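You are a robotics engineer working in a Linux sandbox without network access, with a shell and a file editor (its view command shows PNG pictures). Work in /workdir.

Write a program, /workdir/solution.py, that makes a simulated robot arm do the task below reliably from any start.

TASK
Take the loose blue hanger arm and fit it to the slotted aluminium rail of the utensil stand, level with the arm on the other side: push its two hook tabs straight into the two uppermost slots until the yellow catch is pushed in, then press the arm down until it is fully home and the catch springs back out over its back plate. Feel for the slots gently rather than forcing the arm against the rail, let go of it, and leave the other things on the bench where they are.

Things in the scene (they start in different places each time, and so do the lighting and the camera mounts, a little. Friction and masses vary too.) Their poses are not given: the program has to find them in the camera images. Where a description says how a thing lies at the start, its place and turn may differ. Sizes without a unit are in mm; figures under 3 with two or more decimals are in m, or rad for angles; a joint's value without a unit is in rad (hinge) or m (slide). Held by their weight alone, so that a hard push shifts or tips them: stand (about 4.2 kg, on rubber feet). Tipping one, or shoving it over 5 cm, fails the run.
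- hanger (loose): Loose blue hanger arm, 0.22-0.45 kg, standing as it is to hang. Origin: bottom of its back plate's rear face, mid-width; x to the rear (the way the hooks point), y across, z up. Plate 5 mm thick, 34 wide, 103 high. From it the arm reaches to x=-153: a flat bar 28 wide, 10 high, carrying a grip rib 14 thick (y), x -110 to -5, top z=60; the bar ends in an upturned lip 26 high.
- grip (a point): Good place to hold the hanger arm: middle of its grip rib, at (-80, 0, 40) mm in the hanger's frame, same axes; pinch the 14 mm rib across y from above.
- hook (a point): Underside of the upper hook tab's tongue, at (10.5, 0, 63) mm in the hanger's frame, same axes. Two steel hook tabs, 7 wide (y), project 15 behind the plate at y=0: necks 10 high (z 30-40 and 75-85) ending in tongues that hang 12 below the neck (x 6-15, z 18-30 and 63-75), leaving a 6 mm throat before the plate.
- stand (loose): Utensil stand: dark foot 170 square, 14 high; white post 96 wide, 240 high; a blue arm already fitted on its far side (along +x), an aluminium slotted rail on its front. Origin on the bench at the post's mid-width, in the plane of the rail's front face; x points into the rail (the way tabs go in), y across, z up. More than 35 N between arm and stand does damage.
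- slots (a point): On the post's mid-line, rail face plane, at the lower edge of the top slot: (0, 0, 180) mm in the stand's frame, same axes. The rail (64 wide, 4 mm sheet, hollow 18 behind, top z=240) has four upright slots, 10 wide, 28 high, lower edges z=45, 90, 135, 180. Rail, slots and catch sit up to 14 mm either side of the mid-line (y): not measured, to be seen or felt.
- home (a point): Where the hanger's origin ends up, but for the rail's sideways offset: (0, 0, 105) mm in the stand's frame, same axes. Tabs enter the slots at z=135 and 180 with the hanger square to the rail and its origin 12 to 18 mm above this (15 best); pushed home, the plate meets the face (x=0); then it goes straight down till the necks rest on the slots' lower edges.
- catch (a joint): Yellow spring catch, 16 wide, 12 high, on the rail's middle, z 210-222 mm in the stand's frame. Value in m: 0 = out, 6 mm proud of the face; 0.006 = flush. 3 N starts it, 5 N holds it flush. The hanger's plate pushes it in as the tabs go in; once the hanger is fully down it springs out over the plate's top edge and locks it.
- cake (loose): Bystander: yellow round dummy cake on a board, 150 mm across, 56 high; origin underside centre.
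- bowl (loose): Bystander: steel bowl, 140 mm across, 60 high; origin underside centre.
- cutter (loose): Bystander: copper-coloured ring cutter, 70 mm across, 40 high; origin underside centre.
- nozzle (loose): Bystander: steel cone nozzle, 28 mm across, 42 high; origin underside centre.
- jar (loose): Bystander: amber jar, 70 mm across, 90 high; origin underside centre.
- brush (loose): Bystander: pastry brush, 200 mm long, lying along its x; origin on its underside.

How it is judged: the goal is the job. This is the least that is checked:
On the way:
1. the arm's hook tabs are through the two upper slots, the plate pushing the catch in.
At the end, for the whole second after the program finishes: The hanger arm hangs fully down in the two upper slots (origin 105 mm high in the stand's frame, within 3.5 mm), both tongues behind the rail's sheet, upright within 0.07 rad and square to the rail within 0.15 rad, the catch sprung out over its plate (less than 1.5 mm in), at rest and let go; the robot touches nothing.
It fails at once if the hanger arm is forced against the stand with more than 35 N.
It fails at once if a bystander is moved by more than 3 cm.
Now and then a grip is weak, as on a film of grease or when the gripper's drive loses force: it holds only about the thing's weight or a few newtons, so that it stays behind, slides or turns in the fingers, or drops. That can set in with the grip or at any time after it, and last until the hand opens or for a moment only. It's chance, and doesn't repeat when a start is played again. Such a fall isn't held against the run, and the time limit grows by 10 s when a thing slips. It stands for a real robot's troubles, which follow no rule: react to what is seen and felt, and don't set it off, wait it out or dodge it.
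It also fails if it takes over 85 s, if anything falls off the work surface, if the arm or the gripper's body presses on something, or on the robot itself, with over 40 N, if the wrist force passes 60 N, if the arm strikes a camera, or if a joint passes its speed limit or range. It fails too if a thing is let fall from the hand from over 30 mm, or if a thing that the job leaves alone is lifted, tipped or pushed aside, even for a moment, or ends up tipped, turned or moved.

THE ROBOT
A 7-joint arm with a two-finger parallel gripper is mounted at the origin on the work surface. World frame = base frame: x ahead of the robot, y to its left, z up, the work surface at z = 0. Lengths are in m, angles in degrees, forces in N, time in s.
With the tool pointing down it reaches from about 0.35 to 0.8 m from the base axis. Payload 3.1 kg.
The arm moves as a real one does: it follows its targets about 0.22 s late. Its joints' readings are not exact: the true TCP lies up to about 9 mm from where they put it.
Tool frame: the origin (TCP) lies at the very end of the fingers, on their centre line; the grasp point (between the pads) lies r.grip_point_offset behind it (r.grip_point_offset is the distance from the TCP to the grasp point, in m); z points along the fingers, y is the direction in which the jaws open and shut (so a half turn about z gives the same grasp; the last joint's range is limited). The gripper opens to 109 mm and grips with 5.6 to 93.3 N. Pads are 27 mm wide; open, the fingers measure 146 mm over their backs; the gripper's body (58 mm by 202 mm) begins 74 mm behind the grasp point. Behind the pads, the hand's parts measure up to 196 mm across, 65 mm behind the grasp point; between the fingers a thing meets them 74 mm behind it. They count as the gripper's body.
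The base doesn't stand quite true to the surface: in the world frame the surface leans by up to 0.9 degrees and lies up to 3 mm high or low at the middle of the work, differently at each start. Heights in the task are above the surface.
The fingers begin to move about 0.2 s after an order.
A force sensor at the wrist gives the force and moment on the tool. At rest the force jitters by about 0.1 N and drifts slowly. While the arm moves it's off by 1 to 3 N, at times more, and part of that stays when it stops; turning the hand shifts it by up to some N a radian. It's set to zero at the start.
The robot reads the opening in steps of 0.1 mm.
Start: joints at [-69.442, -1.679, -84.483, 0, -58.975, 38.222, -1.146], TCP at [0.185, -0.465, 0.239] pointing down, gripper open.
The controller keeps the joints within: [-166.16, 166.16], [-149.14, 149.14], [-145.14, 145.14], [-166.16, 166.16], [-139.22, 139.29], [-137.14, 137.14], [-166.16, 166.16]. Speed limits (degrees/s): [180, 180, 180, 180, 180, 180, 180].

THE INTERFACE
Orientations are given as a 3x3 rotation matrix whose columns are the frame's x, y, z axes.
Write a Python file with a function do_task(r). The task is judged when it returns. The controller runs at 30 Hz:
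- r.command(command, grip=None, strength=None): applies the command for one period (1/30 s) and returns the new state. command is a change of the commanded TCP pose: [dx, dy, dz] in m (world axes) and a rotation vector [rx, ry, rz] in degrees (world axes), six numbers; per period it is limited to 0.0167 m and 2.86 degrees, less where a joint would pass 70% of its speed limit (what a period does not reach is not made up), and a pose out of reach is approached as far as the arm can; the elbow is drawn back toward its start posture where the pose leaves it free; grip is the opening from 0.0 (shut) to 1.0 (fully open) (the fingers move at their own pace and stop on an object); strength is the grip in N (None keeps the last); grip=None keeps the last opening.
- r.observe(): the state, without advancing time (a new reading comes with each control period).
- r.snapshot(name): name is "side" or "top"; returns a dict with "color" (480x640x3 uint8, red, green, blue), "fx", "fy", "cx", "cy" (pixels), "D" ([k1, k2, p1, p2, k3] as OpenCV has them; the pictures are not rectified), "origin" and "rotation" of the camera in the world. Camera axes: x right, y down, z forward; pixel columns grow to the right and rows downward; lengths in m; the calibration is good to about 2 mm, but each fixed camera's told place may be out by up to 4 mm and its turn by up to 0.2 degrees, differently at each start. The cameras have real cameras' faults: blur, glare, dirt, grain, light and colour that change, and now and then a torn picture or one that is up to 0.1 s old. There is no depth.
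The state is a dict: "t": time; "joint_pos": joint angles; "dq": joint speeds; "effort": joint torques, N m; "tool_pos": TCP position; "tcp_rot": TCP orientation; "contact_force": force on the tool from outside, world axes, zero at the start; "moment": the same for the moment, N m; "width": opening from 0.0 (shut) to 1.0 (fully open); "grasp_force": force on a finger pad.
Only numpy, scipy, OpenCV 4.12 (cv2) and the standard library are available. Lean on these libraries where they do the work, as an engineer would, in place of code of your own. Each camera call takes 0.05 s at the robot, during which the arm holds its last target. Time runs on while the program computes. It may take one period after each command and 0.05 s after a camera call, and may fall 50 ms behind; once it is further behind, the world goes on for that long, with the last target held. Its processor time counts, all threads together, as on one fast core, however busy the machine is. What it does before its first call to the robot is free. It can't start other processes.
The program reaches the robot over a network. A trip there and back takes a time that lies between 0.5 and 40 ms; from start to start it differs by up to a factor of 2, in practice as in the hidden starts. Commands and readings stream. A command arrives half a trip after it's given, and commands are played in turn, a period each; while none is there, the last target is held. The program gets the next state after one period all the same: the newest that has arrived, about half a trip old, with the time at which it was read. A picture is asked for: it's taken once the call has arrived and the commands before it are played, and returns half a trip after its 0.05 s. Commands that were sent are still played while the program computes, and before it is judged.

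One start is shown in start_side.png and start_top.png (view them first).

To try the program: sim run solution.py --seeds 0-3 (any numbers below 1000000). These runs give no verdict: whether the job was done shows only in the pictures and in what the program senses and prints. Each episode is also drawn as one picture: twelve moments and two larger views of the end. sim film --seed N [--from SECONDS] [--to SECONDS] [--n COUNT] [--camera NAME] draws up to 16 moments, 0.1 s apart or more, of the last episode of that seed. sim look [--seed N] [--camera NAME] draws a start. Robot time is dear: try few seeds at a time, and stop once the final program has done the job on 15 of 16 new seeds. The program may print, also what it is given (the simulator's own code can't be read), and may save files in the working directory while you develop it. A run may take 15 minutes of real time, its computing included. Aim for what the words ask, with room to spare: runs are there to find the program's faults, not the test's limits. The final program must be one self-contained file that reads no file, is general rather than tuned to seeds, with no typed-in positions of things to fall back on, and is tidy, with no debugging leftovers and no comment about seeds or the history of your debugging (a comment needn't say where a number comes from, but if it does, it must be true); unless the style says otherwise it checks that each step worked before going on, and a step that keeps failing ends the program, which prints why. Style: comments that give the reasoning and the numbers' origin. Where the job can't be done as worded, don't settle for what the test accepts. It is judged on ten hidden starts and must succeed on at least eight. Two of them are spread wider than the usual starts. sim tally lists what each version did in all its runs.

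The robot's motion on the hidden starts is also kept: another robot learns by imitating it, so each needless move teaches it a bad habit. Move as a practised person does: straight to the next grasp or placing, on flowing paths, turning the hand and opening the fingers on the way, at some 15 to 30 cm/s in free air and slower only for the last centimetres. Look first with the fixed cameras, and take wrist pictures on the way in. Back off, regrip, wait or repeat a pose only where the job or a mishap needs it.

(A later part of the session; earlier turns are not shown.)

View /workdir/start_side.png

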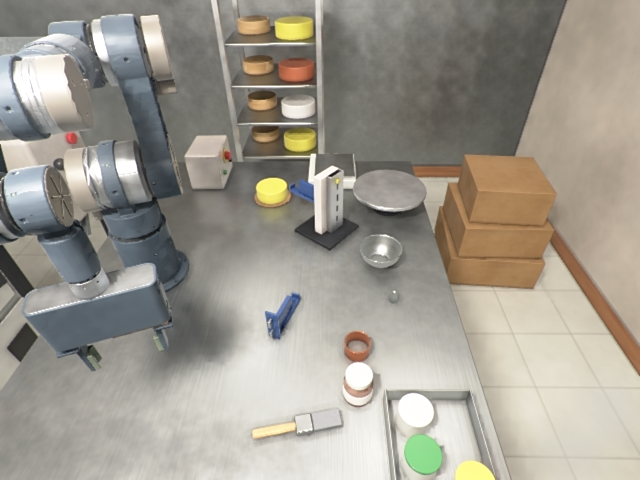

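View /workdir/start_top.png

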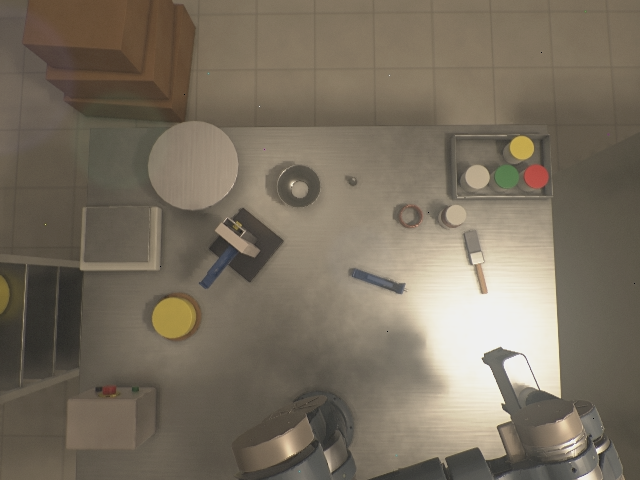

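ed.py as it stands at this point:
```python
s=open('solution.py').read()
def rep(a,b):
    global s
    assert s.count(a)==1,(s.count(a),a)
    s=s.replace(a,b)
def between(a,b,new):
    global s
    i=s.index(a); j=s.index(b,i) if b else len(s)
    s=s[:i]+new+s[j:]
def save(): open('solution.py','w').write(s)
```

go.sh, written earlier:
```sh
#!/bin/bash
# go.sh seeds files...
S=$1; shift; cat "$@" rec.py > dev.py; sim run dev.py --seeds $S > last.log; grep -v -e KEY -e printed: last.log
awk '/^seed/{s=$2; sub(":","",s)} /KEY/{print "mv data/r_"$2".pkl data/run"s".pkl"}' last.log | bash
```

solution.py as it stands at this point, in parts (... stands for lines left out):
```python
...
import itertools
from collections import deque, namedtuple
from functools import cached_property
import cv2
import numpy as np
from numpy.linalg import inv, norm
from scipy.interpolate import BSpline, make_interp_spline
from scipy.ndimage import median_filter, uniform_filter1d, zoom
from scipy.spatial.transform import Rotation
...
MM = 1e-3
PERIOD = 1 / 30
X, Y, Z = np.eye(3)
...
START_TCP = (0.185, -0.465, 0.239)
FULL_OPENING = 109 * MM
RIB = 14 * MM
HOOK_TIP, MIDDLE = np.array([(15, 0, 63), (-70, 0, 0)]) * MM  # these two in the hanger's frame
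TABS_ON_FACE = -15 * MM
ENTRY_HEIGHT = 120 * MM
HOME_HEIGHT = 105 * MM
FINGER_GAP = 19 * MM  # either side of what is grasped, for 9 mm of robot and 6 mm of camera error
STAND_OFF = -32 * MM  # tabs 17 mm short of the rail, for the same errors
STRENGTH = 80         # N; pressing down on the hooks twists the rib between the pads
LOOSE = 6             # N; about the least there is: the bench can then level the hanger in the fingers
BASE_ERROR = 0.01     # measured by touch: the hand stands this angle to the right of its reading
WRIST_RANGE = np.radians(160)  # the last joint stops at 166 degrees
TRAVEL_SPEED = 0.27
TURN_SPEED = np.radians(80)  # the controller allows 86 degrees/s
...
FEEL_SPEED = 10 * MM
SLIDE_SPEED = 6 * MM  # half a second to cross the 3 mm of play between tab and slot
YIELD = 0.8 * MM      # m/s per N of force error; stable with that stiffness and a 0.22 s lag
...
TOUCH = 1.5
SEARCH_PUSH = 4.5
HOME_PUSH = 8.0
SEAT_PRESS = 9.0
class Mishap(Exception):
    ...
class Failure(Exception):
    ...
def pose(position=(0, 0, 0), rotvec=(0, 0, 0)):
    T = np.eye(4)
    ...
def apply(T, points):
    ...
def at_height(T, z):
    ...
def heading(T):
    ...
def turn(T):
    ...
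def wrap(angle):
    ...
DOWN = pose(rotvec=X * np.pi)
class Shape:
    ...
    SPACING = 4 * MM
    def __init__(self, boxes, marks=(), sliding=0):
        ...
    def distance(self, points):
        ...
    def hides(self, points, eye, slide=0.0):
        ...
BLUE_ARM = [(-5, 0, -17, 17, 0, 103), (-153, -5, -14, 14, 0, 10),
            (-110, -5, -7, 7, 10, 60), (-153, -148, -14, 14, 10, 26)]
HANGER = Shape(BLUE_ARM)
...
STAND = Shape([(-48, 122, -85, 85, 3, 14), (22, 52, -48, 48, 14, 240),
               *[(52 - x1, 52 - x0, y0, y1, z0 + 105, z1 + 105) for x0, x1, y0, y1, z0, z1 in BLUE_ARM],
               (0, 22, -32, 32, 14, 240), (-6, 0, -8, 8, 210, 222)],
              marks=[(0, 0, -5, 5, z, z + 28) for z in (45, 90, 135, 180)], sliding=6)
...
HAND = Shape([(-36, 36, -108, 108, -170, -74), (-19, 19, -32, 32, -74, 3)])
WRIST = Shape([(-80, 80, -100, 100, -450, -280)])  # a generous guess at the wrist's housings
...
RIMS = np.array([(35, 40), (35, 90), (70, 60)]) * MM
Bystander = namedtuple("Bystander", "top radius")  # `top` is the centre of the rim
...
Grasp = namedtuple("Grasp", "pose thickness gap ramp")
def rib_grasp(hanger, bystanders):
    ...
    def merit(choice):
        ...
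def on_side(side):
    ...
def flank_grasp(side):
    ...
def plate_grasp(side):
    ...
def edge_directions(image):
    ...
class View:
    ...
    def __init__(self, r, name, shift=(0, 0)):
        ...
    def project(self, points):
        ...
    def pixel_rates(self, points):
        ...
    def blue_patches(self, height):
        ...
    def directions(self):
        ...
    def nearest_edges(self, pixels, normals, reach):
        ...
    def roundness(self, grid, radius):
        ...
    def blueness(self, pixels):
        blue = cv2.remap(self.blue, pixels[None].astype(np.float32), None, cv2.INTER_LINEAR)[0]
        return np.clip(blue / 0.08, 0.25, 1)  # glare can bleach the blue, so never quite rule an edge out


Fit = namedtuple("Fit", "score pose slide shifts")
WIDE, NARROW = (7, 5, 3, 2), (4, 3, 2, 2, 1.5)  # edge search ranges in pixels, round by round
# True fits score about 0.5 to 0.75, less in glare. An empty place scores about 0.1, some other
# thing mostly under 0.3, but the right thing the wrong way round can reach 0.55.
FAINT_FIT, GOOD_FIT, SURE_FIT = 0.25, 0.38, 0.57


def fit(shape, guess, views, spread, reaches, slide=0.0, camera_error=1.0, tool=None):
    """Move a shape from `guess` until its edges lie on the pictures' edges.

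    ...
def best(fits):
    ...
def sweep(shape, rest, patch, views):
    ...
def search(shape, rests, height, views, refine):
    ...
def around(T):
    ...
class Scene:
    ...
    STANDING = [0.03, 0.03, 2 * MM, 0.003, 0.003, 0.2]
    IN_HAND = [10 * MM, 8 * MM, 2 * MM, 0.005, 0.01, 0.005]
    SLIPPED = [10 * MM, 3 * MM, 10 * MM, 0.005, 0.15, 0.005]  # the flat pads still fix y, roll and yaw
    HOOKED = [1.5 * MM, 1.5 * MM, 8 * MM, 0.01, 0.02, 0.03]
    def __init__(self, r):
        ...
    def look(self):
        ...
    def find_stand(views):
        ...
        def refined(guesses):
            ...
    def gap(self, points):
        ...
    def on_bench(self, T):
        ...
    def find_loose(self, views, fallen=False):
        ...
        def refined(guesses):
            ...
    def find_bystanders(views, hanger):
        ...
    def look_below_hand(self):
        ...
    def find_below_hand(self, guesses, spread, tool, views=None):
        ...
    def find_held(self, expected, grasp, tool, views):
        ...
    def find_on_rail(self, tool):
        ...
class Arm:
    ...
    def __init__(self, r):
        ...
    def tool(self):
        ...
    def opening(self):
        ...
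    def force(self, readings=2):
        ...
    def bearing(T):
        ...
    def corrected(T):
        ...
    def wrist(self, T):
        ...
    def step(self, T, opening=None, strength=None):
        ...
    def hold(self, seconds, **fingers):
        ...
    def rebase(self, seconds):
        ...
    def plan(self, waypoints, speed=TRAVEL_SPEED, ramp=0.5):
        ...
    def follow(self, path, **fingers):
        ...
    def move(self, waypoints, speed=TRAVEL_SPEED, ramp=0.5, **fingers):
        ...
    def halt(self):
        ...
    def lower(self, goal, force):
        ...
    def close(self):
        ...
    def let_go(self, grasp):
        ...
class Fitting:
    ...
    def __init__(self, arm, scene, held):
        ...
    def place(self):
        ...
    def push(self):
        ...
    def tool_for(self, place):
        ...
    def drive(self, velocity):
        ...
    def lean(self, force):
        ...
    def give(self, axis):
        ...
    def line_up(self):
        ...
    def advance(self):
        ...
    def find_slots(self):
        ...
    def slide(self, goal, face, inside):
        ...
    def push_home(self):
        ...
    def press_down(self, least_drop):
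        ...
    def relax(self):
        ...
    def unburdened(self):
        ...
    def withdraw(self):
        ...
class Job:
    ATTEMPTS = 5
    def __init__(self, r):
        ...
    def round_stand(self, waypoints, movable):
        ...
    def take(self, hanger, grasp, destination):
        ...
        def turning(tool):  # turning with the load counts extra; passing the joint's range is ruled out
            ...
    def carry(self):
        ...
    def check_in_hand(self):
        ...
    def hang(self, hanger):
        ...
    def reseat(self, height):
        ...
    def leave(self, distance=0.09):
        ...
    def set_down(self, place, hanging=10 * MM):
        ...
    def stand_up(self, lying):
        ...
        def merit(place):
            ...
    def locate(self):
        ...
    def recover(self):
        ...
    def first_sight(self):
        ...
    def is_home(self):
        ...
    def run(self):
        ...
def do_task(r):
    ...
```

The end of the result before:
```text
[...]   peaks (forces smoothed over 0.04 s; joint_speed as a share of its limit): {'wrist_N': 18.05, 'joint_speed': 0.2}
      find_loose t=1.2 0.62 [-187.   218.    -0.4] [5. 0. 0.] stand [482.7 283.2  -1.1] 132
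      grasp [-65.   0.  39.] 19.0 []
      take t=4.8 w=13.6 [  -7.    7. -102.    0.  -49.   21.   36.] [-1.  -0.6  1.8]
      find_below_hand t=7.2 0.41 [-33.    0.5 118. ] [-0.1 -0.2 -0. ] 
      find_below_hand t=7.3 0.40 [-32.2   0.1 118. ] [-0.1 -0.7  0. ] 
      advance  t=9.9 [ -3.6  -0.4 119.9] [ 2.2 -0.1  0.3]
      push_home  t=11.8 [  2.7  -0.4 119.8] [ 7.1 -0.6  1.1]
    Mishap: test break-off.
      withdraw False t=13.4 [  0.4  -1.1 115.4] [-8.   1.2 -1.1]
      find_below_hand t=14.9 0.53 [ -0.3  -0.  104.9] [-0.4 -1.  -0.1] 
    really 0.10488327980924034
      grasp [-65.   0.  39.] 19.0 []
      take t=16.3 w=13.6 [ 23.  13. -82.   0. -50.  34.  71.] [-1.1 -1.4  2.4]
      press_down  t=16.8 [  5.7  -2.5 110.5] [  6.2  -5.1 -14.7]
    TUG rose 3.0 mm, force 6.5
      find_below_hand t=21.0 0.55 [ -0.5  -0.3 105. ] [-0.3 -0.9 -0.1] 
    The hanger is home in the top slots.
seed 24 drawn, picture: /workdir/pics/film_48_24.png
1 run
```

```bash
cd /workdir; python3 - <<'E'
from ed import *
rep('''An empty place scores about 0.1, some other
# thing mostly under 0.3, but the right thing the wrong way round can reach 0.55.''','''An empty place scores about 0.1 and some
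# other thing mostly under 0.3. A hanger the wrong way round scores only 0.1 to 0.2 below the truth.''')
save()
E
cat > injG.py <<'E'

def rib_grasp(h,b): return Grasp(pose([-.083,0,.057])@DOWN,RIB,.006,.9)
E
./go.sh 25 solution.py trace.py injG.py
```

```bash
cd /workdir; md5sum solution.py; ./go.sh 100-107 solution.py trace.py | grep -v drawn | sed 's/(forces smoothed.*limit)//'
```

```text
seed 25: ran (16.66 s, 0.92 s of it while the program computed)
  peaks (forces smoothed over 0.04 s; joint_speed as a share of its limit): {'wrist_N': 10.56, 'joint_speed': 0.23}
      find_loose t=1.2 0.73 [-55.2 263.4   0.5] [21.9  0.  -0. ] stand [642.4 129.8  -1. ] 127
      take t=4.9 w=13.4 [-11.  17. -88.  -0. -47.  29.  19.] [-0.5  0.4  4.3]
      find_below_hand t=7.3 0.65 [-36.5   4.7 118.5] [-0.  0.  0.] 
      find_below_hand t=7.4 0.67 [-32.8  -0.5 109.5] [-0.   1.5  0. ] 
      advance  t=10.0 [ -4.2  -0.8 119.8] [ 1.7 -0.2  0.3]
      push_home  t=12.1 [  1.8  -0.9 119.9] [ 7.  -0.   0.1]
      press_down  t=13.9 [  1.3  -1.6 104. ] [  6.8  -2.1 -11.3]
      find_below_hand t=15.3 0.65 [ -0.4  -0.7 106. ] [ 0.  -1.1  0.1] 
    The hanger is home in the top slots.
seed 25 drawn, picture: /workdir/pics/film_49_25.png
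1 run
```

```text
502995afd75474a45d8de7a5907e8a2a  solution.py
seed 100: ran (16.67 s, 0.79 s of it while the program computed)
  peaks : {'wrist_N': 11.91, 'joint_speed': 0.47}
      find_loose t=1.1 0.62 [-445.9  291.3   -0.2] [89.1 -0.  -0. ] stand [593.7 237.3  -0.5] 118
      grasp [-65.   0.  39.] 19.0 [array([-196. ,  -25.8,   42.1]), array([-94.9, 107.8,  91. ])]
      take t=4.4 w=13.6 [-24.  33. -70.  -0. -41.  36. -52.] [0.7 2.4 1.3]
      find_below_hand t=7.6 0.57 [-45.1   6.2 118.3] [-0.1 -0.1 -0. ] 
      find_below_hand t=7.6 0.58 [-33.   -0.7 109.5] [-0.  -1.5 -0. ] 
      advance  t=10.4 [ -5.4  -0.2 119.7] [ 2.5 -0.9  0.3]
      push_home  t=12.2 [  0.9  -0.2 119.6] [ 7.  -1.3  0.8]
      press_down  t=13.8 [  1.3  -0.4 106. ] [  6.3  -3.2 -13.1]
      find_below_hand t=15.4 0.60 [ -0.2  -0.5 101.5] [ 0.  -0.2 -0. ] 
    The hanger is home in the top slots.
seed 101: ran (16.13 s, 0.82 s of it while the program computed)
  peaks : {'wrist_N': 12.23, 'joint_speed': 0.52}
      find_loose t=1.1 0.73 [-220.2  272.6   -0.8] [65.3  0.  -0. ] stand [544.5 123.   -4. ] 134
      grasp [-65.   0.  39.] 19.0 [array([-187.6,   74. ,   37. ])]
      take t=4.4 w=13.6 [-20.  24. -83.  -0. -44.  29. -39.] [-1.8 -1.8  1.4]
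      find_below_hand t=6.9 0.66 [-34.9   2.8 118.9] [ 0.   0.1 -0. ] 
      find_below_hand t=7.0 0.67 [-31.6  -1.3 113. ] [ 0.   0.9 -0. ] 
      advance  t=9.5 [ -4.2  -0.4 119.5] [ 2.3 -0.5  0.5]
      push_home  t=11.6 [  1.9  -0.4 119.5] [ 7.1 -0.1  0. ]
      press_down  t=13.3 [  1.8  -0.9 103.8] [  6.   -2.4 -14. ]
      find_below_hand t=14.8 0.56 [ -0.4  -0.3 104.2] [-0.2 -0.9 -0.1] 
    The hanger is home in the top slots.
seed 102: ran (16.59 s, 0.85 s of it while the program computed)
  peaks : {'wrist_N': 13.01, 'joint_speed': 0.27}
      find_loose t=1.1 0.69 [-293.4  274.3   -0.5] [-41.5   0.   -0. ] stand [559.7 294.6   0.8] 125
      grasp [-65.   0.  39.] 19.0 []
      take t=4.3 w=13.6 [-20.  13. -95.   0. -48.  24.  76.] [0.2 0.7 1.6]
      find_below_hand t=7.4 0.63 [-38.3   0.7 117.8] [-0.1 -0.2 -0. ] 
      find_below_hand t=7.5 0.63 [-37.6  -0.6 114.1] [-0.1  0.9 -0. ] 
      advance  t=10.0 [ -5.8  -0.3 119.8] [ 2.1 -0.3  0.1]
      push_home  t=12.0 [  0.4  -0.3 119.8] [ 7.2 -0.5  0.9]
      press_down  t=13.7 [  0.3  -1.3 104.2] [  6.7  -3.1 -13.3]
      find_below_hand t=15.3 0.54 [ -0.8  -0.7 104.1] [ 0.1 -0.8 -0. ] 
    The hanger is home in the top slots.
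seed 103: ran (17.08 s, 0.81 s of it while the program computed)
  peaks : {'wrist_N': 11.2, 'joint_speed': 0.42}
      find_loose t=1.1 0.70 [-49.5 113.4  -0.3] [-116.9    0.    -0.1] stand [636.4  92.2   1.7] 141
      grasp [-65.   0.  39.] 19.0 []
      take t=4.7 w=13.6 [ -7.  15. -93.  -0. -47.  25. -32.] [-1.   0.8  0.3]
      find_below_hand t=7.8 0.58 [-30.9   2.6 118.9] [-0.   0.1  0. ] 
      find_below_hand t=7.8 0.59 [-30.   -0.1 115.3] [-0.1  1.   0. ] 
      advance  t=10.2 [ -5.2  -0.5 120.1] [ 2.  -0.6  0.1]
      push_home  t=12.4 [  0.9  -0.4 120.1] [ 7.  -1.   0.9]
      press_down  t=14.2 [  1.1  -0.9 105.2] [  4.7  -1.5 -12.9]
      find_below_hand t=15.8 0.51 [ -0.1  -0.1 103.5] [-0.2 -0.3  0. ] 
    The hanger is home in the top slots.
seed 104: ran (16.52 s, 0.65 s of it while the program computed)
  peaks : {'wrist_N': 13.32, 'joint_speed': 0.3}
      find_loose t=1.0 0.70 [-338.9  276.    -0.4] [-41.5  -0.    0. ] stand [542.8 296.6   2.5] 120
      grasp [-65.   0.  39.] 19.0 []
      take t=4.0 w=13.6 [-23.  11. -98.   0. -49.  24.  77.] [-0.1 -0.2  0.4]
      find_below_hand t=7.2 0.61 [-34.7   5.3 118. ] [-0.1 -0.2 -0. ] 
      find_below_hand t=7.2 0.64 [-27.7   0.8 114.7] [-0.  -1.9 -0. ] 
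      advance  t=9.8 [ -4.   -0.3 119.9] [ 1.8 -0.1  0.3]
      push_home  t=11.9 [  2.2  -0.3 119.8] [ 7.1 -0.6  0.6]
      press_down  t=13.6 [  2.1  -1.2 104.3] [  7.4  -2.8 -13.5]
      find_below_hand t=15.2 0.50 [ -0.7  -1.5 103.3] [-0.2 -0.4  0. ] 
    The hanger is home in the top slots.
seed 105: ran (47.97 s, 1.15 s of it while the program computed)
  peaks : {'wrist_N': 17.83, 'joint_speed': 0.21}
      find_loose t=1.2 0.62 [-237.8  360.9   -1.5] [18.1 -0.   0. ] stand [598.2 243.6   0.4] 131
      grasp [-65.   0.  39.] 19.0 [array([-222.8,  -22.4,   41.6])]
      take t=4.5 w=13.6 [-21.  22. -85.  -0. -45.  29.  10.] [-1.1  0.4  0.2]
      find_below_hand t=7.5 0.46 [-38.5   0.9 119.2] [0.  0.3 0. ] 
      find_below_hand t=7.6 0.51 [-38.5   0.1 116.4] [-0.  2. -0.] 
      advance  t=8.8 [-18.4  -0.7 119.9] [ 2.2 -0.2  0.3]
      advance  t=18.4 [ -8.9   3.6 125.3] [ 4.  -0.7 -2.6]
      push_home  t=20.3 [ -4.9   0.5 126.7] [ 7.  -1.3  1.2]
      press_down  t=24.3 [ -4.5   0.4 124. ] [ 6.7 -0.8 -9.9]
    Mishap: the hanger does not go fully down.
      withdraw True t=26.2 [-28.    1.5 123.8] [-0.1  0.1  0.4]
      set_down t=34.3 w=52.0 [-20.  15. -79.  -0. -50.  36.  10.] [-0.8 -0.3  0.6]
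      find_below_hand t=34.5 0.55 [-232.3  360.6   -0.1] [18.2  0.  -0. ] 
      grasp [-65.   0.  39.] 19.0 [array([-228. ,  -20. ,   40.1])]
      take t=36.0 w=13.6 [-20.  21. -86.  -0. -45.  28.  10.] [-1.3  0.3  2.2]
      find_below_hand t=39.0 0.54 [-36.4  -0.7 119.6] [-0.  -0.1 -0. ] 
      find_below_hand t=39.1 0.55 [-36.4  -0.3 121.4] [ 0.  -1.2 -0. ] 
      advance  t=41.4 [ -6.7  -0.6 119.9] [ 1.9 -0.4  0.4]
      push_home  t=43.4 [ -0.6  -0.5 119.9] [ 7.2 -0.8  0.8]
      press_down  t=45.0 [ -0.7  -1.1 106. ] [  6.4  -3.1 -12.9]
      find_below_hand t=46.6 0.53 [ -0.7  -0.5 104.4] [ 0.7 -0.5 -0.1] 
    The hanger is home in the top slots.
seed 106: ran (24.55 s, 2.14 s of it while the program computed)
  peaks : {'wrist_N': 14.86, 'joint_speed': 0.52}
      find_loose t=2.3 0.58 [-278.5  313.3    0.5] [76.5  0.  -0. ] stand [526.7 241.5  -3.1] 130
      grasp [-65.   0.  39.] 19.0 [array([-142.7,  110.1,   39.2])]
      take t=5.6 w=13.6 [-17.  15. -94.   0. -47.  25. -45.] [-2.1 -0.8  0.9]
    Mishap: the grip has lost its force.
      set_down t=10.8 w=52.0 [-17.   8. -88.   0. -52.  31. -45.] [-1.  -2.1  0.2]
      find_below_hand t=11.1 0.53 [-279.6  313.8   -0.4] [76.4 -0.  -0. ] 
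      grasp [-65.   0.  39.] 19.0 [array([-143.1,  108.7,   40.1])]
      take t=12.6 w=13.6 [-17.  15. -94.   0. -47.  24. -45.] [-1.8 -0.7  1. ]
      find_below_hand t=15.3 0.54 [-32.4  -0.7 118.2] [-0.1 -0.2 -0. ] 
      find_below_hand t=15.3 0.54 [-32.6  -0.6 117.5] [-0.   0.1 -0. ] 
      advance  t=18.0 [ -2.9  -0.5 119.8] [ 2.1 -0.3  0.4]
      push_home  t=20.0 [  3.5  -0.4 119.7] [ 7.1 -0.9  0.7]
      press_down  t=21.7 [  3.8  -1.2 104.8] [  5.3  -2.4 -14.2]
      find_below_hand t=23.2 0.52 [ -0.1  -0.2 102.8] [-0.5 -0.2 -0.1] 
    The hanger is home in the top slots.
seed 107: ran (57.23 s, 2.12 s of it while the program computed)
  peaks : {'wrist_N': 23.57, 'joint_speed': 0.26}
      find_loose t=1.2 0.68 [-290.3  462.5   -0. ] [-135.    0.    0.] stand [594.4 247.2  -2.4] 138
      grasp [-65.   0.  39.] 19.0 []
      take t=4.0 w=13.6 [-34.  13. -95.  -1. -48.  24. -37.] [0.5 1.4 5.4]
      find_below_hand t=7.5 0.57 [-39.2  12.  118.5] [-0.   0.2  0. ] 
      find_below_hand t=7.5 0.59 [-33.4   0.2 100.8] [-0.1  4.2  0. ] 
      advance  t=9.3 [-14.1  -0.7 120. ] [ 2.1 -0.4  0.2]
      advance  t=11.1 [ -3.7   2.4 119.5] [ 2.  -0.4  0.1]
      push_home  t=14.8 [  9.1   2.8 119.7] [ 7.2 -0.6 -0.4]
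      press_down  t=18.8 [  8.9   1.8 116.4] [ 7.  -0.6 -9.8]
    Mishap: the hanger does not go fully down.
      withdraw True t=21.6 [-28.3   1.5 116.3] [ 0.2 -0.3 -0.4]
      set_down t=30.3 w=52.0 [-34.   8. -86.  -0. -53.  33. -38.] [-0.1  1.5  0.3]
      find_below_hand t=30.6 0.43 [-290.2  469.1   -0.3] [-132.6    0.    -0. ] 
      find_loose t=34.7 0.66 [-297.8  477.3   -0.7] [-134.5    1.     0.7] stand [594.4 247.2  -2.4] 138
      grasp [-65.   0.  39.] 19.0 []
      take t=37.4 w=13.6 [-36.  15. -92.  -1. -48.  26. -39.] [0.4 2.  5.4]
    Mishap: the grip has lost its force.
      set_down t=42.3 w=52.0 [-35.   9. -85.  -1. -53.  34. -39.] [0.7 1.7 0.3]
      find_below_hand t=42.6 0.60 [-302.3  481.8   -1.4] [-135.   -0.    0.] 
      grasp [-65.   0.  39.] 19.0 []
      take t=44.1 w=13.6 [-36.  14. -93.  -1. -47.  25. -39.] [0.4 1.2 3.8]
      find_below_hand t=47.7 0.57 [-37.9  11.2 118.9] [-0.1  0.1 -0. ] 
      find_below_hand t=47.7 0.58 [-33.4   0.9 101.8] [-0.1  4.4  0. ] 
      advance  t=50.5 [ -4.   -0.7 119.9] [ 2.3 -0.8  0.5]
      push_home  t=52.6 [  2.2  -0.6 119.9] [7.2 0.3 0.8]
      press_down  t=54.3 [  2.5  -1.1 105.2] [  5.4  -1.8 -12.8]
      find_below_hand t=55.9 0.54 [ -0.5  -0.3 104. ] [-0.7 -0.5  0.1] 
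    The hanger is home in the top slots.
8 run
```

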